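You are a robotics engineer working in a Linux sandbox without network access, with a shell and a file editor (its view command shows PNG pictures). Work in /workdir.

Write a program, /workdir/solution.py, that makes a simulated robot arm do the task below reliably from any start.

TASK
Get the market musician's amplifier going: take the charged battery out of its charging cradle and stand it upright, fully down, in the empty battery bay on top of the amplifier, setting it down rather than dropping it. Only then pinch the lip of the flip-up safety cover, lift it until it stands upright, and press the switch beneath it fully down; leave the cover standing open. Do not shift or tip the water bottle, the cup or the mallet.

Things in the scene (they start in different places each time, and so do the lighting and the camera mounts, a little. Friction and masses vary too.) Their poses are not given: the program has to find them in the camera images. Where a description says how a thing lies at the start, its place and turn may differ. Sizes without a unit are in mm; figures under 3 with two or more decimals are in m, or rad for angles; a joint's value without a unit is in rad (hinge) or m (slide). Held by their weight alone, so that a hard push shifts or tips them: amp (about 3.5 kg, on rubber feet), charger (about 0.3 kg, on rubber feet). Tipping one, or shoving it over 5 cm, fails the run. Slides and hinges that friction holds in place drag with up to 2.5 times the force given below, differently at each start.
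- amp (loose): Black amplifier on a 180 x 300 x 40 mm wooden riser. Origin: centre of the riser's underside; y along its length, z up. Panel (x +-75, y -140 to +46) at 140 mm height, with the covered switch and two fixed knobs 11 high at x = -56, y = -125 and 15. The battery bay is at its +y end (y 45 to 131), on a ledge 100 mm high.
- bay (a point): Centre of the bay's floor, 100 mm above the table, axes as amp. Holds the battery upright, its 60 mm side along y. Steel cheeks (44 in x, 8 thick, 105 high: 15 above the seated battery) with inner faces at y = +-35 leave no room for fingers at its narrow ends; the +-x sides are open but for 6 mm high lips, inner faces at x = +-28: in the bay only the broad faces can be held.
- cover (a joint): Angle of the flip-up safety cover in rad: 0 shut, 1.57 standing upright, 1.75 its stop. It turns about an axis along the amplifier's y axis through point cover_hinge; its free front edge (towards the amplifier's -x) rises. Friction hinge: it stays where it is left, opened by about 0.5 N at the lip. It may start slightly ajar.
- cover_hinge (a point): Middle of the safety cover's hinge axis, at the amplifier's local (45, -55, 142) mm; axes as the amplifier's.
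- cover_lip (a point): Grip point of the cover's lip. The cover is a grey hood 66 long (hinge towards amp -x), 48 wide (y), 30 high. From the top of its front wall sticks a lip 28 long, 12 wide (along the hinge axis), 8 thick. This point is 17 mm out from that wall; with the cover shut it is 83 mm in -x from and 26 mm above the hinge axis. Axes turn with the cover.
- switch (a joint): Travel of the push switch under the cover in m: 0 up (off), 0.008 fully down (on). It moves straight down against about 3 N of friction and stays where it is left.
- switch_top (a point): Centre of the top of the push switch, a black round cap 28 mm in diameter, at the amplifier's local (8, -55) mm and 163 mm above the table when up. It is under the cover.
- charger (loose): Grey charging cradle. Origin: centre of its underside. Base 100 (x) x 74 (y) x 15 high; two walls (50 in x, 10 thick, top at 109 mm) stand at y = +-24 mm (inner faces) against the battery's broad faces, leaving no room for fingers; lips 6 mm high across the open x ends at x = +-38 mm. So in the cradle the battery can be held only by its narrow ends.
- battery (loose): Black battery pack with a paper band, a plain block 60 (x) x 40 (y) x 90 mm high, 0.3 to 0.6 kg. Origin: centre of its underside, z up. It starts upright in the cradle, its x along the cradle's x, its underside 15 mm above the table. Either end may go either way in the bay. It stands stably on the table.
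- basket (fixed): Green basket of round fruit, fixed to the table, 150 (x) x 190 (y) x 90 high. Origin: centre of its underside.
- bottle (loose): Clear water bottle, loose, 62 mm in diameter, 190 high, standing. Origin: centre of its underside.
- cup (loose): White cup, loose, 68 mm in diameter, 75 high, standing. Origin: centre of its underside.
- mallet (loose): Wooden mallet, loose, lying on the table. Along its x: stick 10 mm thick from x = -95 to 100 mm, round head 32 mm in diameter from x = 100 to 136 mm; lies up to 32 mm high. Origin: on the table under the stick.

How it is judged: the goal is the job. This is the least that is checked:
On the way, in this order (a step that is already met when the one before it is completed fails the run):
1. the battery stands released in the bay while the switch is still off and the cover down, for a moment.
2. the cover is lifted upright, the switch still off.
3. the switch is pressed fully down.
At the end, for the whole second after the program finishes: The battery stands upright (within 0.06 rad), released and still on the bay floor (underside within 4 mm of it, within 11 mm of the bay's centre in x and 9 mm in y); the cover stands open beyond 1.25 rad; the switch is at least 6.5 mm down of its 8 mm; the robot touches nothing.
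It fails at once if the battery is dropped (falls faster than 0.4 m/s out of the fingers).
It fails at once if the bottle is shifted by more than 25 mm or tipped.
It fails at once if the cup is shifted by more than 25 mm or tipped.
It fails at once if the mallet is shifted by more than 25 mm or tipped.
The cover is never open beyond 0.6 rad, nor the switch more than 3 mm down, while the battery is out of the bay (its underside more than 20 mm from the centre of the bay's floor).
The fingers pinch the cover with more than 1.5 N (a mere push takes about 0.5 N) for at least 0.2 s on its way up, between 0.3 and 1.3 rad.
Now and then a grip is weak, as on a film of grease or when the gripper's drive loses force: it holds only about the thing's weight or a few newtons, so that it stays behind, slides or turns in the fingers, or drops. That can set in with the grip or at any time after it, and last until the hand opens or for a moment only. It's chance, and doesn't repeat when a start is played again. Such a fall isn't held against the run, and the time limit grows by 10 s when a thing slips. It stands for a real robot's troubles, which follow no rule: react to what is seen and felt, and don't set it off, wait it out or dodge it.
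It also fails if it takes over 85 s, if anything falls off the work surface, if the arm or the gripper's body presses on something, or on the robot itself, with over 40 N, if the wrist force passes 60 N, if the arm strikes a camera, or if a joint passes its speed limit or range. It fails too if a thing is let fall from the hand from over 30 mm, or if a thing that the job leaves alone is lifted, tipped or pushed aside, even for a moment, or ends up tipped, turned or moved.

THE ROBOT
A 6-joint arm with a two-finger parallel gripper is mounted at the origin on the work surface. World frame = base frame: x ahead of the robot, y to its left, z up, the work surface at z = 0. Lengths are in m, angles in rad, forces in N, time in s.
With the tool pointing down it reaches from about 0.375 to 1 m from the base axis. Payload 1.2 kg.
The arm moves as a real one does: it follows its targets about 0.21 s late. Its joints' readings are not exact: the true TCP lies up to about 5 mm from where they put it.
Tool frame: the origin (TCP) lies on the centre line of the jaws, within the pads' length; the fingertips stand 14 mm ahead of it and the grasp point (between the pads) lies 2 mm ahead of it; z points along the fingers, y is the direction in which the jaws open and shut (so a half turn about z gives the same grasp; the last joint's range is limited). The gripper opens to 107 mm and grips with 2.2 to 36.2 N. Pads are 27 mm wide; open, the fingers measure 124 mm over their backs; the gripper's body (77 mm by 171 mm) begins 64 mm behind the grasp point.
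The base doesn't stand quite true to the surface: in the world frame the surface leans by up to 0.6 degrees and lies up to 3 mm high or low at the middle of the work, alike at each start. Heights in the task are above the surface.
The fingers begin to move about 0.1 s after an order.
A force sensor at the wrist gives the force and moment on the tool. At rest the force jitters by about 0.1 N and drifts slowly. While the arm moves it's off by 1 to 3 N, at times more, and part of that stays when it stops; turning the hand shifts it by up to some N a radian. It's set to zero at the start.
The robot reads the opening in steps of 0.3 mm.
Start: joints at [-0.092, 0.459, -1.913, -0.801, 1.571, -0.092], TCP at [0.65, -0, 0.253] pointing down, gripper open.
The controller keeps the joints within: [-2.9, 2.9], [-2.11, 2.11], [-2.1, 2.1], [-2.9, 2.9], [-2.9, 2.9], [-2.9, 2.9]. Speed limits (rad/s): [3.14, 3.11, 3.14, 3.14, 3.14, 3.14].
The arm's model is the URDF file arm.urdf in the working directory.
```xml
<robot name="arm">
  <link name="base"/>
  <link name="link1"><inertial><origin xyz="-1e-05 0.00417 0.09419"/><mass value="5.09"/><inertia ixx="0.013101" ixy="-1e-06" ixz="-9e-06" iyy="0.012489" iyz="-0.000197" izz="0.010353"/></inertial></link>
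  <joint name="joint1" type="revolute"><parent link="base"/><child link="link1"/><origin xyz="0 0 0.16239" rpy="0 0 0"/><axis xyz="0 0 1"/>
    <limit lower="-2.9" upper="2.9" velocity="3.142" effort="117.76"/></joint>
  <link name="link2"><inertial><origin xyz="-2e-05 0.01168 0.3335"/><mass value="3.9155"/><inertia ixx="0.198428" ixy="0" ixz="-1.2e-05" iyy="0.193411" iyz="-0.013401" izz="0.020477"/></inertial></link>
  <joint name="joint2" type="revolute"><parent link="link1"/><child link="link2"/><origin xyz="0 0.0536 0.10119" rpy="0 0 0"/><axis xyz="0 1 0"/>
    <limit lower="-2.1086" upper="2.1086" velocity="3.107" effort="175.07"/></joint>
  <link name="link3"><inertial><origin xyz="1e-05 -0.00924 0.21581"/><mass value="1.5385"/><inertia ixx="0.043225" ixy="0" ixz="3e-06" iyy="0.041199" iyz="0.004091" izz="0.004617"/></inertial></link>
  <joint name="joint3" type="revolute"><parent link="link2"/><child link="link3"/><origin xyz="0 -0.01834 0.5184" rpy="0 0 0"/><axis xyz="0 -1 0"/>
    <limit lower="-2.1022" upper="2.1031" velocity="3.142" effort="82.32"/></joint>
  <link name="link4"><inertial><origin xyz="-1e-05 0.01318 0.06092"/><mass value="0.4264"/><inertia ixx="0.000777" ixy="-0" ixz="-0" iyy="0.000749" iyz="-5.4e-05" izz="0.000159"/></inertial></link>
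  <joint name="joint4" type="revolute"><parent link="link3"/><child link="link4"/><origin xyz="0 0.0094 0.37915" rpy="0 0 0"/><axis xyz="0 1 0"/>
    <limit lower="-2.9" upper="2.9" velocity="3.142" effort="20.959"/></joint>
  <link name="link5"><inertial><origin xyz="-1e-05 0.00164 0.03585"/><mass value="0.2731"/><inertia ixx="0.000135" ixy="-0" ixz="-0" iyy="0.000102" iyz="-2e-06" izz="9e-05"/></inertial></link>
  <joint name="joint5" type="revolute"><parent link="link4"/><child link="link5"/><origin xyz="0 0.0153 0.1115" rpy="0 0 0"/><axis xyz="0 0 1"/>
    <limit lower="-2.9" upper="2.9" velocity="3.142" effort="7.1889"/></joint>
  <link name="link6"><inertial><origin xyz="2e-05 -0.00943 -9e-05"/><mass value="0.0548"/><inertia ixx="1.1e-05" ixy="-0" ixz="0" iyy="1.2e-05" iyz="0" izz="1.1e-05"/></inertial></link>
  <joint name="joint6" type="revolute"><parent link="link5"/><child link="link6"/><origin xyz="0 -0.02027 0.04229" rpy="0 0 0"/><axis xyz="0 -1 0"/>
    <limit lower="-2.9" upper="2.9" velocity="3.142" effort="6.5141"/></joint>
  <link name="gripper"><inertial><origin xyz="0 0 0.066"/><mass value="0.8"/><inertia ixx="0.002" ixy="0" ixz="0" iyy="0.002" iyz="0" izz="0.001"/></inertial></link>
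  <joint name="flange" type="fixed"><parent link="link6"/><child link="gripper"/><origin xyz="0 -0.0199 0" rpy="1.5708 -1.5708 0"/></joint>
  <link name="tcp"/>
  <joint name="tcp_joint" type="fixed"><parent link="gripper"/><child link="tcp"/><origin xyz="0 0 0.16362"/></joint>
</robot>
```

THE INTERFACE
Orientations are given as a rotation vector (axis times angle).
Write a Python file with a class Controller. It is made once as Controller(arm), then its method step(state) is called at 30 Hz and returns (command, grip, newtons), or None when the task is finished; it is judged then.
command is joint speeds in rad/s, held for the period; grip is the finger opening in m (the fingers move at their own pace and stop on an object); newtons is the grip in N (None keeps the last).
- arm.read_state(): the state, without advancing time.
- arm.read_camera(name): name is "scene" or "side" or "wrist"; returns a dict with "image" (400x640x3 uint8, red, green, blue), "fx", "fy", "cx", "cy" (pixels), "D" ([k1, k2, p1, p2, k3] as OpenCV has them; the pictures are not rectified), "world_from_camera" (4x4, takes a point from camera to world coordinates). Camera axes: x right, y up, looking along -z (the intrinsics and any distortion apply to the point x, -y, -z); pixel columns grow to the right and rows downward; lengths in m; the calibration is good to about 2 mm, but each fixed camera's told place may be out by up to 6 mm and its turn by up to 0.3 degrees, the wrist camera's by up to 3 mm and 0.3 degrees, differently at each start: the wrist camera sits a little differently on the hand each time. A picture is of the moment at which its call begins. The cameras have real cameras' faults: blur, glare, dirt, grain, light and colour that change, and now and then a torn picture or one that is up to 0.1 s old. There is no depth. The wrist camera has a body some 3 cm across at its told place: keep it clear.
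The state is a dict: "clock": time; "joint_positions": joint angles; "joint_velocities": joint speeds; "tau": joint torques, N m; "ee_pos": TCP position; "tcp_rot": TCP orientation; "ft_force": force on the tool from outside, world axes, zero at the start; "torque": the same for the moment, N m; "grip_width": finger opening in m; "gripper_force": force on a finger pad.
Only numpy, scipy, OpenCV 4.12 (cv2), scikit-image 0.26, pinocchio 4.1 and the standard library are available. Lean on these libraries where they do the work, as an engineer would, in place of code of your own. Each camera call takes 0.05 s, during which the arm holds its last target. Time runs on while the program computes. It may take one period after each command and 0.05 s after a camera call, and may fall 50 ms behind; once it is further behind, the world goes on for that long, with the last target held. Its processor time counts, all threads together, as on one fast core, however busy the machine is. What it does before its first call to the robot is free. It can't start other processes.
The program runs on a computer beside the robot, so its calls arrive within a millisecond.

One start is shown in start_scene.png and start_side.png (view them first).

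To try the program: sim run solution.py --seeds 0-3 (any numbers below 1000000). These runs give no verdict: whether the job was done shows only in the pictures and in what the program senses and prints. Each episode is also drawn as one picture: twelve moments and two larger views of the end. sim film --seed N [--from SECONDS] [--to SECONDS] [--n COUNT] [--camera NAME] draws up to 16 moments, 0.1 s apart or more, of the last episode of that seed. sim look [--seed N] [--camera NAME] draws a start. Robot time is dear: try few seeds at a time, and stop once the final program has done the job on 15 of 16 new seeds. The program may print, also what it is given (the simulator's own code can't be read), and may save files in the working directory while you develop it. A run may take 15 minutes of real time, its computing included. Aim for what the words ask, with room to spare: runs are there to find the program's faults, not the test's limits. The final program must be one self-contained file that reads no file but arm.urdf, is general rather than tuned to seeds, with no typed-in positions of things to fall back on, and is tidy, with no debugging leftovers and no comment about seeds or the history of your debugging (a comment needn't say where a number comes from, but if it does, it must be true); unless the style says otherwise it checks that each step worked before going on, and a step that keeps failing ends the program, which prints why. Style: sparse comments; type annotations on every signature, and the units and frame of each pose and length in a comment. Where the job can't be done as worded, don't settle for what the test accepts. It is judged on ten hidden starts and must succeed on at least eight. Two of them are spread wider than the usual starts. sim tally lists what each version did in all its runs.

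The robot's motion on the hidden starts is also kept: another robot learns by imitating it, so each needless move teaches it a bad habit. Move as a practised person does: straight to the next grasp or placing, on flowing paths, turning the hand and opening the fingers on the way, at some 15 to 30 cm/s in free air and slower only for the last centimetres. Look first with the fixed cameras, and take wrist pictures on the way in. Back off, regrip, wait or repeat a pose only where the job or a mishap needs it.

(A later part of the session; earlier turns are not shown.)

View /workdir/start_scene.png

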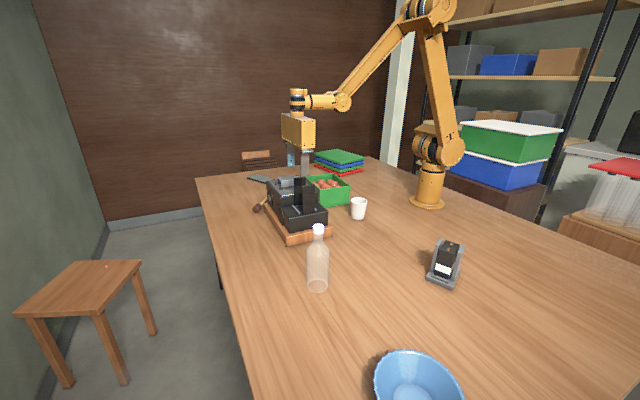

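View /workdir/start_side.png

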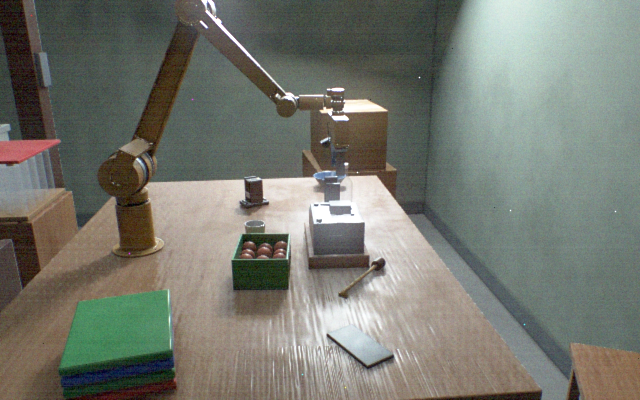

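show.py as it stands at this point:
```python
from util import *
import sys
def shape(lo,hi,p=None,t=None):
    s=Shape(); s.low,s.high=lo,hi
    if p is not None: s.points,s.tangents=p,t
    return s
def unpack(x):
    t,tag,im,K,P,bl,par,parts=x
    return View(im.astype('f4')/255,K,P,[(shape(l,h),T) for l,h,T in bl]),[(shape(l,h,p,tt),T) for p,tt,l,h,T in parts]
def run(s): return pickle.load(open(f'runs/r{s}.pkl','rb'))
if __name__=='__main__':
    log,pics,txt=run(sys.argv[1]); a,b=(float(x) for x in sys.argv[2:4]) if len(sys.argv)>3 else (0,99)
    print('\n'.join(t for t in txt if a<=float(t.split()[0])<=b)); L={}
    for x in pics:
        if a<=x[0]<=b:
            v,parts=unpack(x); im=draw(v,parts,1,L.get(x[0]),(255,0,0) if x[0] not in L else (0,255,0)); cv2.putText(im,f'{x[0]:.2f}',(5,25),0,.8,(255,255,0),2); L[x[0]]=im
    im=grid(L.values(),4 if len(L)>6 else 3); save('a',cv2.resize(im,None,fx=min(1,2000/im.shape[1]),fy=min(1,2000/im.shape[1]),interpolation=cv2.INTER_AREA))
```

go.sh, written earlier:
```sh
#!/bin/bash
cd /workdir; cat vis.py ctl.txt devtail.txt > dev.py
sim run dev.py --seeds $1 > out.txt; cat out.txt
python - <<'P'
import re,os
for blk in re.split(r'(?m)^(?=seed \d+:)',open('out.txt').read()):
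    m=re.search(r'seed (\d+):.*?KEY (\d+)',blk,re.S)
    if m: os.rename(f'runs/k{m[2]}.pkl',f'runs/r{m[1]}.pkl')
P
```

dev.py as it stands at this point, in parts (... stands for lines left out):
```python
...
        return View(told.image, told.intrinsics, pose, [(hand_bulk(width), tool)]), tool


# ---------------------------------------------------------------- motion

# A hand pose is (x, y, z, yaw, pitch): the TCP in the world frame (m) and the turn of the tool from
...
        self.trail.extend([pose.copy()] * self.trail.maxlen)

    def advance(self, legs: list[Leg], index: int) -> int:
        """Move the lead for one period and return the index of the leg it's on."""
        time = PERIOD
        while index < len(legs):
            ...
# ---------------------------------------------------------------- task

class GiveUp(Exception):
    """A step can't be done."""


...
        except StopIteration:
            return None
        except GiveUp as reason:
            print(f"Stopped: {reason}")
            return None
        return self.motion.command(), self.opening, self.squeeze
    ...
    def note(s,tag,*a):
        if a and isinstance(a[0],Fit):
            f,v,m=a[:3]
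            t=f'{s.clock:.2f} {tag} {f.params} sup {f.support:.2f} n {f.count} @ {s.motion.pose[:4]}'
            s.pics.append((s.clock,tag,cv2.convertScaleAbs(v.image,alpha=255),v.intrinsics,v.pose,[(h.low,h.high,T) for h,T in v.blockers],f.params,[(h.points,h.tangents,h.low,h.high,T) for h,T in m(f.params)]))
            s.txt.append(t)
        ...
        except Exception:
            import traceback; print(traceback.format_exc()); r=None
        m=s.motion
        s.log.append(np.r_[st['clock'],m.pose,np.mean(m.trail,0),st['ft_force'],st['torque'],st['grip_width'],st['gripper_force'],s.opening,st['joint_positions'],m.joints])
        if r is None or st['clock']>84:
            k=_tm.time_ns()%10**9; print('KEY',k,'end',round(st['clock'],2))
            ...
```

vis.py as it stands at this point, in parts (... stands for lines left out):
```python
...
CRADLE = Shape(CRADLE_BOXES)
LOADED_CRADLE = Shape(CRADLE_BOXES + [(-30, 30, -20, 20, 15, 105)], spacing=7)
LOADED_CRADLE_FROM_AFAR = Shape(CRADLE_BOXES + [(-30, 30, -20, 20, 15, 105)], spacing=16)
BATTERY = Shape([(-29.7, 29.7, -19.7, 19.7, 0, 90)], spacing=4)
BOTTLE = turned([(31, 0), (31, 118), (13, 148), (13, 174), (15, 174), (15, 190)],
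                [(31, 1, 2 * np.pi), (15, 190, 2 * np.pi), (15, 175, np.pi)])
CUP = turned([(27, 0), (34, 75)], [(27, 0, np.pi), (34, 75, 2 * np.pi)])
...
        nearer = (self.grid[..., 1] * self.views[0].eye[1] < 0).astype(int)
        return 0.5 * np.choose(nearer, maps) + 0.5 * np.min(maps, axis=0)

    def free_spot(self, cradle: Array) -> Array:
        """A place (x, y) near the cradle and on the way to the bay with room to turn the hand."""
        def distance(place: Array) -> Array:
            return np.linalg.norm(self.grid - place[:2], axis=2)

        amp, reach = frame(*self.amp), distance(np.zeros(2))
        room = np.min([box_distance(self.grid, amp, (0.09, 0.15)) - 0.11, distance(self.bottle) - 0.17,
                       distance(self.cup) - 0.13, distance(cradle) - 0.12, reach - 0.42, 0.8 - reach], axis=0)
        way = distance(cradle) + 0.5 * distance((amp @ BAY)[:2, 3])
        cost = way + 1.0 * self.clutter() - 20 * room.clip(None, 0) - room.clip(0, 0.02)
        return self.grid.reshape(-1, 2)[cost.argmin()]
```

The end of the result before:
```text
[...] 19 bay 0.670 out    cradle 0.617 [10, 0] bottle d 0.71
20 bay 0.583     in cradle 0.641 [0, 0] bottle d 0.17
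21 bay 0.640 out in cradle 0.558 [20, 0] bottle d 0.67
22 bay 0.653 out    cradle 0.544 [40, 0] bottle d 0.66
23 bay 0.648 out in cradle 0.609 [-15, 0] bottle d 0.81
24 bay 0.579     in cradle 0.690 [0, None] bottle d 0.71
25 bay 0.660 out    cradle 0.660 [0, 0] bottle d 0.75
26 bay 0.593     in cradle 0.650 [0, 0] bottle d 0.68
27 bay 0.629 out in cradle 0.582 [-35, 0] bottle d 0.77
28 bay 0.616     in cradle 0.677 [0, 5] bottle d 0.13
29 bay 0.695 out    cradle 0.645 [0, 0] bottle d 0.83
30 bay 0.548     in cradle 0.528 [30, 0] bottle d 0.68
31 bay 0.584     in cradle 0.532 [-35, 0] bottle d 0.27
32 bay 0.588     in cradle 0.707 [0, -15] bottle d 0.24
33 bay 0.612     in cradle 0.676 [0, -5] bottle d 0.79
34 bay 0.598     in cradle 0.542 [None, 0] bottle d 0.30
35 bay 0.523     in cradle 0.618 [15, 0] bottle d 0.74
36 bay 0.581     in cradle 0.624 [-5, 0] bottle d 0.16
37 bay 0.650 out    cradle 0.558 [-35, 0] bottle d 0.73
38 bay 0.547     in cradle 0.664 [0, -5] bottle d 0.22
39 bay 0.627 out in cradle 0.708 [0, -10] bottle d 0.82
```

```bash
cd /workdir; python - <<'E'
s=open('ctl.txt').read()
head=s[:s.index('# ---------------------------------------------------------------- motion')]
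open('cam.txt','w').write(head)
E
cat > mot.txt <<'E'
# ---------------------------------------------------------------- motion

Leg = tuple[Array, float]  # joint angles (rad) and the TCP's speed on the way there (m/s)
Steps = Generator[None, None, Any]
PERIOD = 1 / 30
JOINT_RATE = 1.6  # rad/s
FAST, NEAR, TOUCH = 0.28, 0.11, 0.022  # m/s
JOINT_RANGE = np.array([2.87, 2.08, 2.085, 2.88, 2.88, 2.88])
DOWN = frame(roll=np.pi)


def raised(pose: Array, height: float) -> Array:
    return frame(z=height) @ pose


def is_folded(joints: Array) -> bool:
    return joints[4] < 0


class Kinematics:
    """The wrist reaches outwards for far places, and is folded back under the forearm for near ones."""

    def __init__(self) -> None:
        urdf = Path(__file__).with_name("arm.urdf")
        self.model = pin.buildModelFromUrdf(str(urdf) if urdf.exists() else "arm.urdf")
        self.data, self.tcp = self.model.createData(), self.model.getFrameId("tcp")
        links = np.array([placement.translation for placement in self.model.jointPlacements])[1:]
        self.shoulder, self.upper, self.fore = links[:2, 2].sum(), links[2, 2], links[3, 2]
        self.wrist, self.sideways = links[4:, 2].sum(), links[:5, 1].sum()
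        self.hand = self.sideways - self.tool(np.zeros(6))[1, 3]

    def tool(self, joints: Array) -> Array:
        pin.framesForwardKinematics(self.model, self.data, joints)
        return self.data.oMf[self.tcp].homogeneous

    def jacobian(self, joints: Array) -> Array:
        return pin.computeFrameJacobian(self.model, self.data, joints, self.tcp)[:3]

    def solve(self, tool: Array, folded: bool) -> Array:
        """Joint angles for a tool pose (world frame, m), elbow up; they may be out of range."""
        centre = tool[:3, 3] - self.hand * tool[:3, 2]
        q1 = np.arctan2(centre[1], centre[0]) - np.arcsin(min(self.sideways / np.hypot(*centre[:2]), 1))
        x, _, z, centre = (frame(yaw=-q1)[:3, :3] @ np.c_[tool[:3, :3], centre]).T
        tilt = (np.arctan2(-z[2], z[0]) + np.pi * folded) % (2 * np.pi)
        axis, across = np.array([np.sin(tilt), 0, np.cos(tilt)]), np.array([np.cos(tilt), 0, -np.sin(tilt)])
        out, _, up = centre - self.wrist * axis - (0, 0, self.shoulder)
        bend = np.arccos(np.clip((out ** 2 + up ** 2 - self.upper ** 2 - self.fore ** 2)
                                 / (2 * self.upper * self.fore), -1, 1))
        q2 = np.arctan2(out, up) - np.arctan2(self.fore * np.sin(bend), self.upper + self.fore * np.cos(bend))
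        q5, q6 = np.arctan2(z @ across, -z[1]), np.arctan2(pin.skew(axis) @ x @ z, axis @ x)
        return np.array([q1, q2, -bend, tilt - q2 - bend, q5, q6])

    def reaches(self, tools: Sequence[Array], folded: bool, margin: float = 0.03) -> bool:
        joints = np.array([self.solve(tool, folded) for tool in tools])
        limit = JOINT_RANGE - margin * np.array([1, 1, 1, 1, 1, 5])
        return bool((np.abs(joints) < limit).all() and (joints[:, 2] < -0.45).all())

    def line(self, start: Array, end: Array, folded: bool, speed: float) -> list[Leg]:
        """A straight path between two tool poses (world frame, m)."""
        turn = pin.log3(start[:3, :3].T @ end[:3, :3])
        count = 1 + int(max(np.linalg.norm(end[:3, 3] - start[:3, 3]) / 0.03, np.linalg.norm(turn) / 0.25))
        poses = [pin.SE3(start[:3, :3] @ pin.exp3(turn * share), start[:3, 3] + share * (end - start)[:3, 3])
                 for share in np.arange(1, count + 1) / count]
        return [(self.solve(pose.homogeneous, folded), speed) for pose in poses]

    def hop(self, start: Array, end: Array, folded: bool, height: float,
            corners: tuple[float, float], speed: float = FAST) -> list[Leg]:
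        """From joint angles up to a TCP height, across, and down to a tool pose (world frame, m).

        corners: the radii (m) that round off the way up and the way down.
        """
        ends = (self.tool(start), is_folded(start)), (end, folded)
        tops = [self.solve(raised(tool, max(height - tool[2, 3], 0)), fold) for tool, fold in ends]
        length = np.linalg.norm(end[:2, 3] - ends[0][0][:2, 3]) + 0.03 * np.abs(tops[1] - tops[0]).max() + 1e-6
        sides = []
        for (tool, fold), radius, other in zip(ends, corners, tops[::-1]):
            climb = max(height - tool[2, 3], 0)
            radius = min(radius, climb)
            legs = [(self.solve(tool, fold), speed)] + self.line(tool, raised(tool, climb - radius), fold, speed)
            for angle in np.linspace(0, np.pi / 2, 5)[1:]:
                joints = self.solve(raised(tool, climb - radius * (1 - np.sin(angle))), fold)
                legs.append((joints + (other - joints) * min(radius / length, 0.5) * (1 - np.cos(angle)), speed))
            sides.append(legs)
        return sides[0][1:] + sides[1][::-1]


class Motion:
    """Lead joint angles that run along a path; the arm is sent their moving average."""

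    def __init__(self, kinematics: Kinematics, joints: Array) -> None:
        self.kinematics = kinematics
        self.sent, self.lead = joints.copy(), joints.copy()
        self.trail = deque([joints.copy()] * 8, maxlen=8)

    def halt(self, joints: Array) -> None:
        self.lead = joints.copy()
        self.trail.extend([self.lead] * self.trail.maxlen)

    def advance(self, legs: list[Leg], index: int) -> int:
        """Move the lead for one period and return the index of the leg it's on."""
        time, jacobian = PERIOD, self.kinematics.jacobian(self.lead)
        while index < len(legs):
            joints, speed = legs[index]
            gap = joints.clip(-JOINT_RANGE, JOINT_RANGE) - self.lead
            needed = max(np.linalg.norm(jacobian @ gap) / speed, np.abs(gap).max() / JOINT_RATE)
            if needed > time:
                self.lead = self.lead + gap * time / needed
                break
            self.lead, time, index = self.lead + gap, time - needed, index + 1
        return index

    def command(self) -> Array:
        self.trail.append(self.lead)
        speeds = (np.mean(self.trail, axis=0) - self.sent) / PERIOD
        speeds /= max(1.0, np.abs(speeds).max() / 2.2)
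        self.sent = self.sent + speeds * PERIOD
        return speeds


E
cat > k3.py <<'E'
exec(open('vis.py').read()+open('mot.txt').read())
np.set_printoptions(precision=3,suppress=True,linewidth=200)
K=Kinematics(); print(K.hand,K.wrist,K.sideways)
for f in (0,1):
    T=frame(.55,.2,.2,.7,.3,np.pi+.1); print(abs(K.tool(K.solve(T,f))-T).max())
q0=np.array([-0.092, 0.459, -1.913, -0.801, 1.571, -0.092])
P=np.array([(x,y,z) for x in(-38,38) for y in(-85,85) for z in(-62,-150)]+[(x,y,14) for x in(-13,13) for y in(-62,62)]+[(90,-22,-143)])*MM
for x,y,yaw in((.42,.3,1.57),(.42,-.3,1.57),(.42,-.3,-1.57),(.55,-.35,-1.57)):
    q1=K.solve(frame(x,y,.25,yaw)@DOWN,1); print(q1)
    for t in np.linspace(0,1,9):
        T=K.tool(q0+t*(q1-q0)); print('  ',T[:3,3],T[:3,2],apply(T,P)[:,2].min().round(3))
E
python k3.py
```

```text
0.2037899999988962 0.15379 0.05996
3.746285375694214e-06
3.7462853759162584e-06
[ 0.504  0.724 -1.397  2.591 -1.571  2.075]
   [0.65  0.    0.252] [-0.  0. -1.] 0.238
   [ 0.587 -0.028  0.224] [-0.36  -0.376 -0.854] 0.182
   [ 0.551 -0.053  0.246] [-0.459 -0.734 -0.5  ] 0.187
   [ 0.562 -0.055  0.285] [-0.23  -0.962 -0.146] 0.202
   [ 0.602 -0.021  0.303] [ 0.204 -0.979 -0.   ] 0.211
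   [0.631 0.048 0.284] [ 0.595 -0.79  -0.146] 0.204
   [0.611 0.137 0.245] [ 0.715 -0.489 -0.5  ] 0.189
   [0.532 0.224 0.222] [ 0.481 -0.201 -0.854] 0.179
   [0.42 0.3  0.25] [-0.  0. -1.] 0.236
[-0.737  0.724 -1.397  2.591 -1.571  0.835]
   [0.65  0.    0.252] [-0.  0. -1.] 0.238
   [ 0.575 -0.119  0.224] [-0.414 -0.316 -0.854] 0.184
   [ 0.509 -0.218  0.246] [-0.661 -0.559 -0.5  ] 0.194
   [ 0.477 -0.301  0.285] [-0.637 -0.757 -0.146] 0.215
   [ 0.477 -0.367  0.303] [-0.403 -0.915 -0.   ] 0.211
   [ 0.484 -0.407  0.284] [-0.128 -0.981 -0.146] 0.214
   [ 0.474 -0.408  0.245] [ 0.035 -0.865 -0.5  ] 0.226
   [ 0.446 -0.366  0.222] [ 0.047 -0.519 -0.854] 0.203
   [ 0.42 -0.3   0.25] [-0.  0. -1.] 0.236
[-0.737  0.724 -1.397  2.591 -1.571 -2.308]
   [0.65  0.    0.252] [-0.  0. -1.] 0.238
   [ 0.575 -0.119  0.224] [-0.414 -0.316 -0.854] 0.194
   [ 0.509 -0.218  0.246] [-0.661 -0.559 -0.5  ] 0.226
   [ 0.477 -0.301  0.285] [-0.637 -0.757 -0.146] 0.218
   [ 0.477 -0.367  0.303] [-0.403 -0.915  0.   ] 0.21
   [ 0.484 -0.407  0.284] [-0.128 -0.981 -0.146] 0.202
   [ 0.474 -0.408  0.245] [ 0.035 -0.865 -0.5  ] 0.193
   [ 0.446 -0.366  0.222] [ 0.047 -0.519 -0.854] 0.192
   [ 0.42 -0.3   0.25] [ 0.  0. -1.] 0.236
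[-0.659  0.996 -0.819  2.897 -1.571 -2.23 ]
   [0.65  0.    0.252] [-0.  0. -1.] 0.238
   [ 0.601 -0.117  0.226] [-0.411 -0.32  -0.854] 0.195
   [ 0.56 -0.22  0.25] [-0.65  -0.572 -0.5  ] 0.231
   [ 0.552 -0.308  0.289] [-0.614 -0.775 -0.146] 0.224
   [ 0.574 -0.381  0.308] [-0.367 -0.93   0.   ] 0.215
   [ 0.598 -0.428  0.289] [-0.08  -0.986 -0.146] 0.208
   [ 0.6   -0.438  0.249] [ 0.085 -0.862 -0.5  ] 0.194
   [ 0.577 -0.406  0.224] [ 0.082 -0.515 -0.854] 0.193
   [ 0.55 -0.35  0.25] [ 0.  0. -1.] 0.236
```

```bash
cd /workdir; python - <<'E'
s=open('mot.txt').read()
s=s.replace('''        return sides[0][1:] + sides[1][::-1]
''','''        arch = []
        if ends[0][1] != folded:  # the hand swings out sideways while the wrist folds, so go higher
            first, last = sides[0][-1][0], sides[1][-1][0]
            arch = [(first + share * (last - first) + 0.15 * np.sin(np.pi * share) ** 0.6 * np.array([0, -1, 0, 1, 0, 0]),
                     speed) for share in np.arange(1, 12) / 12]
        return sides[0][1:] + arch + sides[1][::-1]
''')
open('mot.txt','w').write(s)
s=open('vis.py').read()
s=s.replace('''    def free_spot(self, cradle: Array) -> Array:
        """A place (x, y) near the cradle and on the way to the bay with room to turn the hand."""''','''    def free_spot(self, cradle: Array, nearest: float, farthest: float) -> Array:
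        """A place (x, y) with room to turn the hand, between two distances from the base axis."""''')
s=s.replace("distance(cradle) - 0.12, reach - 0.42, 0.8 - reach], axis=0)","distance(cradle) - 0.125], axis=0)")
s=s.replace('''        return self.grid.reshape(-1, 2)[cost.argmin()]
''','''        cost[(reach < nearest) | (reach > farthest)] = np.inf
        return self.grid.reshape(-1, 2)[cost.argmin()]

    def clearance(self, points: Array) -> float:
        """The least distance (m) from world points to the bottle, the cup and the amp's top."""
        flat, z, amp = points[:, :2], points[:, 2], frame(*self.amp)
        things = [(np.linalg.norm(flat - self.bottle, axis=1) - 0.031, 0.19),
                  (np.linalg.norm(flat - self.cup, axis=1) - 0.034, 0.075),
                  (box_distance(flat, amp, (0.075, 0.14)), 0.14), (box_distance(flat, amp @ BAY, (0.022, 0.043)), 0.205)]
        return min(np.hypot(gap.clip(0), (z - top).clip(0)).min() for gap, top in things)
''')
s=s.replace('''BATTERY = Shape([(-29.7, 29.7, -19.7, 19.7, 0, 90)], spacing=4)''','''BATTERY = Shape([(-29.7, 29.7, -19.7, 19.7, 0, 90)],
                outline(12, 24, -4, 4, 90.3) + outline(-24, -12, -4, 4, 90.3), spacing=4)''')
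open('vis.py','w').write(s)
E
cat > task.txt <<'E'
# ---------------------------------------------------------------- task

HOLD = 0.070  # m, the TCP's height above the underside of the gripped battery
BY_ENDS = frame(z=HOLD, yaw=np.pi / 2)  # grip frames in the battery's frame, m
BY_FACES = frame(z=HOLD)
ON_LIP = np.array([-0.087, 0, 0.026])  # the pinched point in the cover's frame, m
COVER_OPEN = 1.62  # rad
HAND_POINTS = MM * np.array([*itertools.product((-38, 38), (-85, -40, 0, 40, 85), (-62, -105, -150)),
                             *itertools.product((-13, 13), (-62, 62), (14,)),
                             *itertools.product((60, 92), (-38, -6), (-128,))])  # tool frame, m


class GiveUp(Exception):
    """A step can't be done."""


@dataclass(frozen=True)
class Style:
    """How the hand takes a grip frame, which has its origin at the TCP, y between the jaws and z up."""
    folded: bool
    lean: float  # rad about the jaws' axis
    turn: float  # 0 or pi about the fingers

    def tool(self, grip: Array, back: float = 0.0) -> Array:
        """The tool pose (world frame), drawn back along the fingers by a distance in m."""
        return grip @ frame(pitch=self.lean) @ frame(z=back, yaw=self.turn) @ DOWN

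    def grip(self, tool: Array) -> Array:
        return tool @ np.linalg.inv(self.tool(np.eye(4)))


def styles(folds: Sequence[bool], lean: float) -> list[Style]:
    leans = np.arange(-round(lean / 0.05), round(lean / 0.05) + 1) * 0.05
    return [Style(*choice) for choice in itertools.product(folds, leans, (0, np.pi))]


class Track:
    """A model's parameters: the median of the last good fits, so that a stale picture is outvoted."""

    def __init__(self, params: Array, prior: Sequence[float]) -> None:
        self.params, self.prior = np.array(params, float), prior
        self.fits: list[Array] = []

    def update(self, view: View, model: Model, guess: Array | None = None) -> Fit:
        found = fit([view], model, self.params if guess is None else guess, self.prior, (12, 6, 3))
        if found.support > 0.2:
            self.fits.append(found.params)
            self.params = np.median(self.fits[-3:], axis=0) if len(self.fits) > 2 else found.params
        return found


class Controller:
    def __init__(self, arm: Any) -> None:
        self.cameras, self.kinematics = Cameras(arm), Kinematics()
        self.motion: Motion | None = None
        self.script = self.run()
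        self.opening, self.squeeze = 0.107, 36.0  # m, N
        self.last_picture = -np.inf

    def step(self, state: dict[str, Any]) -> tuple[Array, float, float] | None:
        self.clock, self.joints = state["clock"], np.array(state["joint_positions"])
        self.width, self.pad_force = state["grip_width"], state["gripper_force"]
        self.force, self.tool = np.array(state["ft_force"]), self.kinematics.tool(self.joints)
        self.motion = self.motion or Motion(self.kinematics, self.joints)
        try:
            next(self.script)
        except StopIteration:
            return None
        except GiveUp as reason:
            print(f"Stopped: {reason}")
            return None
        return self.motion.command(), self.opening, self.squeeze

    def note(self, *a): pass

    def run(self) -> Steps:
        self.look_around()
        yield from self.take_from_cradle()
        yield from self.stand_on_table()
        yield from self.take_from_table()
        yield from self.seat_in_bay()
        yield from self.lift_cover()
        yield from self.press_switch()

    # ---- moves

    @property
    def lead(self) -> Array:
        """The tool pose (world frame, m) that the arm is heading for."""
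        return self.kinematics.tool(self.motion.lead)

    def move(self, path: Callable[[], list[Leg]], watch: Callable[[], Any] = lambda: False) -> Steps:
        """Run along a path, planned afresh after each picture. Returns whether the watch cut it short."""
        index, legs, planned = 0, path(), self.last_picture
        while index < len(legs):
            index = self.motion.advance(legs, index)
            yield
            if watch():
                return True
            if self.last_picture != planned:
                fresh, planned = path(), self.last_picture
                if index < len(legs):
                    index = max(index + len(fresh) - len(legs), 0)
                    legs = fresh
        return False

    def slide(self, goal: Callable[[], Array], speed: float, watch: Callable[[], Any] = lambda: False) -> Steps:
        start, folded = self.lead, is_folded(self.motion.lead)
        return (yield from self.move(lambda: self.kinematics.line(start, goal(), folded, speed), watch))

    def hop(self, goal: Callable[[], Array], folded: bool, height: float, corners: tuple[float, float],
            watch: Callable[[], Any] = lambda: False, speed: float = FAST) -> Steps:
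        start = self.motion.lead
        yield from self.move(lambda: self.kinematics.hop(start, goal(), folded, height, corners, speed), watch)

    def wait(self, done: Callable[[], Any], limit: float) -> Steps:
        end = self.clock + limit
        while not done():
            if self.clock >= end:
                return False
            yield
        return True

    def distance(self, tool: Array, axes: int = 3) -> float:
        """How far (m) the hand is from a tool pose, a turn counting as at a 0.1 m radius."""
        turn = pin.log3(self.tool[:3, :3].T @ tool[:3, :3])
        return max(np.linalg.norm((tool - self.tool)[:axes, 3]), 0.1 * np.linalg.norm(turn))

    def pinch(self, newtons: float) -> Steps:
        self.opening, self.squeeze = 0.0, newtons
        widths = deque(maxlen=3)

        def closed() -> bool:
            widths.append(self.width)
            return len(widths) == 3 and np.ptp(widths) < 0.0005 and self.pad_force > 0.5 * newtons

        yield from self.wait(closed, 1.5)
        self.note('pinched', self.width, self.pad_force)

    def release(self, opening: float, slack: float = 0.008) -> Steps:
        self.opening, start = opening, self.width
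        yield from self.wait(lambda: self.width > min(start + slack, opening - 0.002), 1.0)

    def lower(self, goal: Array, newtons: float, margin: float = 0.006) -> Steps:
        """Come down to a tool pose and on past it until something pushes back.

        Returns the height (m) above the goal at which it did.
        """
        history = deque(maxlen=30)

        def pushed() -> bool:
            history.append(self.force[2])
            return self.force[2] - np.median(history) > newtons

        touched = ((yield from self.slide(lambda: raised(goal, margin), NEAR, pushed))
                   or (yield from self.slide(lambda: raised(goal, -0.012), TOUCH, pushed))
                   or (yield from self.wait(pushed, 0.5)))
        self.motion.halt(self.joints)
        self.note('lower', touched, self.tool[2, 3] - goal[2, 3])
        return self.tool[2, 3] - goal[2, 3] if touched else -np.inf

    # ---- looking and planning

    def due(self, interval: float = 0.3) -> bool:
        return self.clock - self.last_picture >= interval

    def picture(self) -> tuple[View, Array]:
        self.last_picture = self.clock
        return self.cameras.wrist(self.width)

    @property
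    def amp_pose(self) -> Array:
        return frame(*self.amp.params[:6])

    def look_around(self) -> None:
        self.cameras.calibrate(self.tool, self.width)
        self.survey = Survey([self.cameras.read(name, 3) for name in ("scene", "side")])
        view, _ = self.picture()
        self.amp = Track(search_near(view, amp_model, np.r_[self.survey.amp, 0, 0, 0.1], 0.021, 0.06),
                         (0.005, 0.005, 0.004, 0.03, 0.004, 0.004, 0.1))
        self.look_at_amp(view, [])
        x, y, yaw = self.survey.cradles[0]
        self.cradle = Track([x, y, self.amp.params[2], yaw, 0, 0, 0], (0.01, 0.01, 0.004, 0.1, 0.003, 0.0015, 0.03))
        self.plan()
        self.note('survey', self.cameras.mount_error, self.amp.params, self.cradle.params, self.style, self.bay_folded, self.spot[:2, 3])

    def look_at_amp(self, view: View, blockers: Parts) -> Fit:
        view.blockers += blockers
        found = self.amp.update(view, amp_model, self.amp.params * (1, 1, 1, 1, 0, 0, 1))
        self.note('amp', found, view, amp_model)
        return found

    def effort(self, style: Style, grip: Array) -> float:
        turn = self.kinematics.solve(style.tool(grip), style.folded)[5] - self.motion.lead[5]
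        return 1.5 * abs(style.lean) + 0.1 * abs(turn)

    def easiest(self, options: list[Style], grips: Sequence[Array], what: str) -> Style:
        for style in sorted(options, key=lambda option: self.effort(option, grips[0])):
            if self.kinematics.reaches([style.tool(grip) for grip in grips], style.folded):
                return style
        raise GiveUp(f"{what} is out of reach")

    def plan(self) -> None:
        """Choose the grip at the cradle, the wrist's fold at the bay and the place for changing grip."""
        reaches, grip = self.kinematics.reaches, cradle_model(self.cradle.params)[1][1] @ BY_ENDS
        seat = self.amp_pose @ BAY @ frame(yaw=-np.pi / 2) @ BY_FACES @ DOWN
        bay_folds = [fold for fold in (False, True) if reaches([seat, raised(seat, 0.045)], fold, 0.025)]
        plans = []
        for style in styles((False, True), 0.75):
            tools = [style.tool(grip), style.tool(grip, 0.06), style.tool(raised(grip, 0.13))]
            if reaches(tools, style.folded, 0.06):
                room = self.survey.clearance(np.vstack([apply(tool, HAND_POINTS) for tool in tools]))
                cost = self.effort(style, grip) + 100 * max(0.035 - room, 0)
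                cost += 1.2 * (style.folded != is_folded(self.motion.lead))
                plans += [(cost + 2.0 * (style.folded != fold), style, fold) for fold in bay_folds]
        if not plans:
            raise GiveUp("the cradle or the bay is out of reach")
        _, self.style, self.bay_folded = min(plans, key=lambda plan: plan[0])

        def swung(place: Array) -> Array:  # the grip at another place, turned with the arm's swing
            swing = np.arctan2(*place[::-1]) - np.arctan2(grip[1, 3], grip[0, 3])
            return frame(*place, self.cradle.params[2] + HOLD, self.cradle.params[3] + np.pi / 2 + swing)

        def workable(radius: float) -> bool:
            there, upright = swung(radius * np.array([0.0, 1.0])), frame(radius, 0, HOLD, np.pi / 2) @ DOWN
            return (reaches([self.style.tool(there), self.style.tool(raised(there, 0.14))], self.style.folded)
                    and reaches([upright, raised(upright, 0.19)], self.bay_folded))

        radii = [radius for radius in np.arange(0.42, 0.8, 0.005) if workable(radius)]
        if not radii:
            raise GiveUp("there is no place to change the grip")
        self.spot = swung(self.survey.free_spot(self.cradle.params, min(radii), max(radii)))

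    # ---- the battery

    def take_from_cradle(self) -> Steps:
        def grasp(back: float = 0.0) -> Array:
            return self.style.tool(cradle_model(self.cradle.params)[1][1] @ BY_ENDS, back)

        def watch() -> None:
            if self.due() and self.distance(grasp(0.06), 2) < 0.07 and self.distance(grasp()) > 0.035:
                view, _ = self.picture()
                guess = None if self.cradle.fits else search_near(view, cradle_model, self.cradle.params, 0.03, 0.24)
                self.note('cradle', self.cradle.update(view, cradle_model, guess), view, cradle_model)

        yield from self.hop(lambda: grasp(0.10), self.style.folded, 0.253, (0, 0.05), watch)
        yield from self.slide(lambda: grasp(0.06), NEAR, watch)
        if not (yield from self.wait(lambda: watch() or self.cradle.fits, 2.0)):
            raise GiveUp("no cradle")
        yield from self.slide(grasp, NEAR, watch)
        yield from self.wait(lambda: watch() or self.distance(grasp()) < 0.006, 1.0)
        yield from self.pinch(36)
        self.hold, self.held = BY_ENDS, Track(np.zeros(4), (0.004, 0.001, 0.004, 0.05))

    def in_hand(self, params: Array) -> Array:
        """The battery's pose in the grip frame. params: x, y, z (m) and pitch (rad) off the nominal."""
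        return frame(*params[:3], 0, params[3]) @ np.linalg.inv(self.hold)

    def look_at_held(self) -> tuple[View, Parts]:
        view, tool = self.picture()

        def model(params: Array) -> Parts:
            return [(BATTERY, self.style.grip(tool) @ self.in_hand(params))]

        self.note('held', self.held.update(view, model), view, model)
        return view, model(self.held.params)

    def stand_on_table(self) -> Steps:
        goal = self.style.tool(self.spot)

        def watch() -> None:
            if self.due(0.5) and self.tool[2, 3] > 0.17:
                self.look_at_held()

        yield from self.hop(lambda: raised(goal, 0.04), self.style.folded, goal[2, 3] + 0.14, (0.025, 0.04), watch, 0.22)
        yield from self.lower(goal, 4.0)
        pose = self.style.grip(self.tool) @ self.in_hand(self.held.params)
        self.battery = Track([*pose[:3, 3], np.arctan2(pose[1, 0], pose[0, 0])], (0.004, 0.004, 0.002, 0.05))
        yield from self.release(0.10, 0.02)

    def take_from_table(self) -> Steps:
        def grip() -> Array:
            return frame(*self.battery.params) @ BY_FACES

        def turning(style: Style) -> float:
            there, seat = (self.kinematics.solve(tool, self.bay_folded)[5] for tool in
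                           (style.tool(grip()), self.amp_pose @ BAY @ frame(yaw=-np.pi / 2) @ DOWN))
            return abs(there - self.motion.lead[5]) + 0.5 * abs(seat - there) + 10 * (abs(there) > 2.8)

        def watch() -> None:
            if self.due() and self.distance(style.tool(grip()), 2) < 0.06:
                view, _ = self.picture()
                self.note('battery', self.battery.update(view, battery_model), view, battery_model)

        self.style = style = min(styles([self.bay_folded], 0), key=turning)
        if style.folded != is_folded(self.motion.lead):
            yield from self.hop(lambda: style.tool(grip(), 0.06), style.folded, 0.253, (0.05, 0.05), watch)
        yield from self.slide(lambda: style.tool(grip()), NEAR, watch)
        yield from self.wait(lambda: watch() or self.distance(style.tool(grip())) < 0.008, 1.0)
        yield from self.pinch(36)
        self.hold, self.held = BY_FACES, Track(np.zeros(4), (0.004, 0.001, 0.004, 0.05))

    def seat_in_bay(self) -> Steps:
        def seat(height: float = 0.0, aside: float = 0.0) -> Array:
            bay = self.amp_pose @ BAY @ frame(-aside, 0, height, self.style.turn - np.pi / 2)
            return self.style.tool(bay @ np.linalg.inv(self.in_hand(self.held.params * (1, 0, 1, 0))))

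        # With the wrist folded the arm may not reach high above the bay, so it comes in by the open side.
        aside = next((a for a in np.arange(0, 0.08, 0.01) if self.kinematics.reaches([seat(0.135, a)], self.style.folded, 0.01)), 0.08)
        self.amp.fits.clear()

        def watch() -> None:
            near = self.distance(seat(0, aside), 2) < 0.04
            if self.due(0.25 if near else 0.5):
                view, battery = self.look_at_held()
                if near:
                    self.look_at_amp(view, battery)

        yield from self.hop(lambda: seat(0.12, aside), self.style.folded, seat(0.135)[2, 3], (0.09, 0.015), watch)
        yield from self.slide(lambda: seat(0.113, aside), 0.025, watch)
        yield from self.wait(lambda: watch() or (len(self.amp.fits) > 1 and self.distance(seat(0, aside), 2) < 0.004), 1.0)
        yield from self.slide(lambda: seat(0.095, aside * 0.85), 0.05)
        yield from self.slide(lambda: seat(0.04), NEAR)
        yield from self.lower(seat(), 5.0)
        yield from self.release(0.062)

    # ---- the cover and the switch

    def lip_grip(self, angle: float) -> Array:
        return frame(*apply(self.amp_pose @ HINGE @ frame(pitch=angle), ON_LIP), self.amp.params[3])

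    def look_at_panel(self) -> Fit:
        return self.look_at_amp(self.picture()[0], [(BATTERY, self.amp_pose @ BAY)])

    def lift_cover(self) -> Steps:
        grips = [raised(self.lip_grip(angle), 0.01) for angle in (0, 0.8, COVER_OPEN)]
        style = self.easiest(styles([is_folded(self.motion.lead)], 0.5), grips, "the cover")
        self.note('cover', style)
        self.amp.fits.clear()

        def grasp(back: float = 0.0) -> Array:
            return style.tool(self.lip_grip(self.amp.params[6]), 0.005 + back)

        def watch() -> None:
            if self.tool[2, 3] > self.amp.params[2] + 0.22:
                self.opening = 0.036
            if self.due(0.25) and self.distance(grasp(0.03), 2) < 0.04 and self.distance(grasp()) > 0.012:
                self.look_at_panel()

        yield from self.hop(lambda: grasp(0.035), style.folded, self.amp.params[2] + 0.25, (0.02, 0.025), watch, 0.22)
        yield from self.slide(grasp, 0.05, watch)
        yield from self.wait(lambda: watch() or self.distance(grasp()) < 0.003, 1.0)
        yield from self.pinch(5)
        arc = [(self.kinematics.solve(style.tool(self.lip_grip(angle), 0.005), style.folded), 0.10)
               for angle in np.linspace(self.amp.params[6], COVER_OPEN, 20)]
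        yield from self.move(lambda: arc)
        yield from self.wait(lambda: self.distance(self.lead) < 0.003, 1.0)
        self.note('top', self.width, self.pad_force)
        yield from self.release(0.03)
        self.amp.params[6] = COVER_OPEN
        self.amp.fits.clear()

    def press_switch(self) -> Steps:
        def cap(height: float = 0.0) -> Array:
            return frame(*apply(self.amp_pose, SWITCH + (0, 0, height)), self.amp.params[3])

        style = self.easiest(styles([is_folded(self.motion.lead)], 0.3), [cap(0.005), cap(0.05)], "the switch")
        self.note('switch', style)

        def touch(height: float) -> Array:
            """The tool pose with the fingertips' lowest edge at a height (m) over the raised switch."""
            edge = frame(-0.002 - np.clip(0.1 * style.lean, -0.008, 0.005), 0, 0.0127 * abs(np.sin(style.lean)))
            return style.tool(cap(height) @ edge, 0.014)

        def watch() -> None:
            if self.distance(touch(0), 2) < 0.03:
                self.opening = 0.0
                if self.due():
                    self.look_at_panel()

        yield from self.hop(lambda: touch(0.025), style.folded, self.lead[2, 3] + 0.003, (0, 0.025), watch, 0.14)
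        yield from self.wait(lambda: watch() or self.width < 0.015, 1.0)
        yield from self.lower(touch(-0.008), 13.0, 0.012)
        yield from self.slide(lambda: touch(0.05), 0.15)
        yield from self.wait(lambda: self.distance(self.lead) < 0.005, 1.0)
        self.look_at_panel()
E
sed -i 's/cat vis.py ctl.txt/cat vis.py cam.txt mot.txt task.txt/' go.sh
sed -i 's/@ {s.motion.pose\[:4\]}/@ {s.tool[:3,3]}/; s/m.pose,np.mean(m.trail,0)/s.tool[:3,3],s.kinematics.tool(m.sent)[:3,3]/; s/m.joints\]/m.sent]/' devtail.txt
./go.sh 1-2; python show.py 1
```

View /workdir/pics/a.png

```text
seed 1: ran (25.06 s, 1.31 s of it while the program computed)
  peaks (forces smoothed over 0.04 s; joint_speed as a share of its limit): {'wrist_N': 16.34, 'joint_speed': 0.51}
  printed:
    0.00 survey [-0.0008 -0.0022 -0.    ] [ 0.5691  0.0237 -0.0012  0.2442  0.0035  0.0004  0.0796] [ 0.4837  0.4201 -0.0012 -0.0107  0.      0.      0.    ] Style(folded=True, lean=np.float64(0.0), turn=3.141592653589793) True [0.53 0.28]
    6.97 pinched 0.0598 35.9254
    9.57 lower True 0.0009
    11.74 pinched 0.0399 35.9235
    15.68 lower True 0.0021
    15.88 cover Style(folded=np.True_, lean=np.float64(-0.05), turn=3.141592653589793)
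    18.82 pinched 0.0121 5.0006
    20.69 top 0.0121 5.0032
    20.89 switch Style(folded=np.True_, lean=np.float64(0.0), turn=3.141592653589793)
    22.94 lower True 0.0
    KEY 628704553 end 23.71
seed 2: ran (29.67 s, 1.03 s of it while the program computed)
  peaks (forces smoothed over 0.04 s; joint_speed as a share of its limit): {'wrist_N': 29.66, 'joint_speed': 0.51}
  printed:
    0.00 survey [-0.002   0.0002  0.0007] [ 0.6598  0.058  -0.0019 -0.2575  0.0006 -0.0039  0.0901] [ 0.4574 -0.3237 -0.0019 -0.3349  0.      0.      0.    ] Style(folded=True, lean=np.float64(0.0), turn=0) False [ 0.445 -0.46 ]
    6.27 pinched 0.0598 35.9205
    8.73 lower True 0.0028
    14.27 pinched 0.0399 35.9877
    20.12 lower True 0.0002
    20.32 cover Style(folded=np.False_, lean=np.float64(0.1), turn=0)
    23.50 pinched 0.0121 5.0011
    25.30 top 0.0121 5.0104
    25.50 switch Style(folded=np.False_, lean=np.float64(0.0), turn=0)
    27.55 lower True 0.0003
    KEY 927361594 end 28.32
seed 1 drawn, picture: /workdir/pics/film_45_1.png
seed 2 drawn, picture: /workdir/pics/film_45_2.png
2 run
0.00 amp [ 0.5691  0.0237 -0.0012  0.2442  0.0035  0.0004  0.0796] sup 0.35 n 295 @ [0.6497 0.     0.2522]
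0.00 survey [-0.0008 -0.0022 -0.    ] [ 0.5691  0.0237 -0.0012  0.2442  0.0035  0.0004  0.0796] [ 0.4837  0.4201 -0.0012 -0.0107  0.      0.      0.    ] Style(folded=True, lean=np.float64(0.0), turn=3.141592653589793) True [0.53 0.28]
5.04 cradle [ 0.4774  0.4148 -0.0031 -0.0204 -0.0034  0.0002  0.0079] sup 0.21 n 310 @ [0.5387 0.3861 0.2283]
5.36 cradle [ 0.4759  0.4141 -0.0011 -0.0032  0.0009  0.0001 -0.0062] sup 0.34 n 282 @ [0.4905 0.4138 0.2005]
5.67 cradle [ 0.4756  0.4142 -0.0015 -0.0258  0.0008  0.0001  0.0122] sup 0.39 n 253 @ [0.4766 0.4152 0.1659]
5.99 cradle [ 0.4758  0.414  -0.0008 -0.0198  0.0006  0.0001  0.0094] sup 0.35 n 251 @ [0.4768 0.4148 0.137 ]
6.97 pinched 0.0598 35.9254
7.71 held [ 0.0009 -0.0002 -0.0016  0.0143] sup 0.32 n 97 @ [0.4791 0.4116 0.1749]
8.22 held [ 0.0013  0.0001 -0.0028  0.0159] sup 0.36 n 97 @ [0.5113 0.3406 0.2073]
9.57 lower True 0.0009
10.78 battery [ 0.5295  0.2798 -0.0018 -0.2459] sup 0.25 n 135 @ [0.5305 0.2803 0.0685]
11.09 battery [ 0.5292  0.28   -0.002  -0.2382] sup 0.30 n 95 @ [0.5304 0.2802 0.0679]
11.74 pinched 0.0399 35.9235
11.78 held [-0.0008  0.0006  0.0019  0.0508] sup 0.39 n 90 @ [0.5297 0.2798 0.0681]
12.29 held [-0.0006  0.0006  0.0022  0.0515] sup 0.38 n 90 @ [0.5304 0.2802 0.1227]
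12.81 held [-0.0005  0.0007  0.0026  0.0527] sup 0.39 n 90 @ [0.5337 0.2685 0.248 ]
13.32 held [-0.0003  0.0006  0.0026  0.0566] sup 0.38 n 90 @ [0.5488 0.1694 0.3032]
13.57 held [-0.      0.0008  0.0031  0.0597] sup 0.38 n 90 @ [0.55   0.1227 0.2964]
13.57 amp [ 0.5702  0.0227 -0.0001  0.2415  0.0005  0.0012  0.0796] sup 0.41 n 204 @ [0.55   0.1227 0.2964]
13.82 held [-0.0001  0.0008  0.0032  0.059 ] sup 0.42 n 90 @ [0.5494 0.1104 0.2864]
13.82 amp [ 0.5705  0.0229 -0.0002  0.2444  0.0026  0.0006  0.0796] sup 0.45 n 194 @ [0.5494 0.1104 0.2864]
15.68 lower True 0.0021
15.88 cover Style(folded=np.True_, lean=np.float64(-0.05), turn=3.141592653589793)
17.14 amp [ 0.5716  0.0229  0.0016  0.2491 -0.0009 -0.0017  0.0082] sup 0.20 n 403 @ [ 0.5496 -0.0065  0.249 ]
17.39 amp [0.5711 0.0234 0.0009 0.246  0.002  0.002  0.0222] sup 0.33 n 341 @ [ 0.546  -0.0338  0.232 ]
17.64 amp [0.5711 0.0231 0.0005 0.2455 0.0038 0.0013 0.0193] sup 0.35 n 304 @ [ 0.5448 -0.0396  0.2125]
17.89 amp [0.5713 0.0231 0.0005 0.2457 0.0018 0.0012 0.0222] sup 0.33 n 279 @ [ 0.5446 -0.0402  0.2002]
18.14 amp [ 0.5714  0.0232  0.0005  0.2463 -0.0002  0.0013  0.0255] sup 0.31 n 265 @ [ 0.5447 -0.0404  0.1898]
18.82 pinched 0.0121 5.0006
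20.69 top 0.0121 5.0032
20.89 switch Style(folded=np.True_, lean=np.float64(0.0), turn=3.141592653589793)
21.52 amp [ 0.5707  0.0227  0.0002  0.243   0.0013 -0.0016  1.6225] sup 0.31 n 201 @ [ 0.6189 -0.0234  0.2338]
22.94 lower True 0.0
23.71 amp [0.5718 0.023  0.0007 0.243  0.0014 0.0005 1.6176] sup 0.35 n 208 @ [ 0.5905 -0.0291  0.2228]
```

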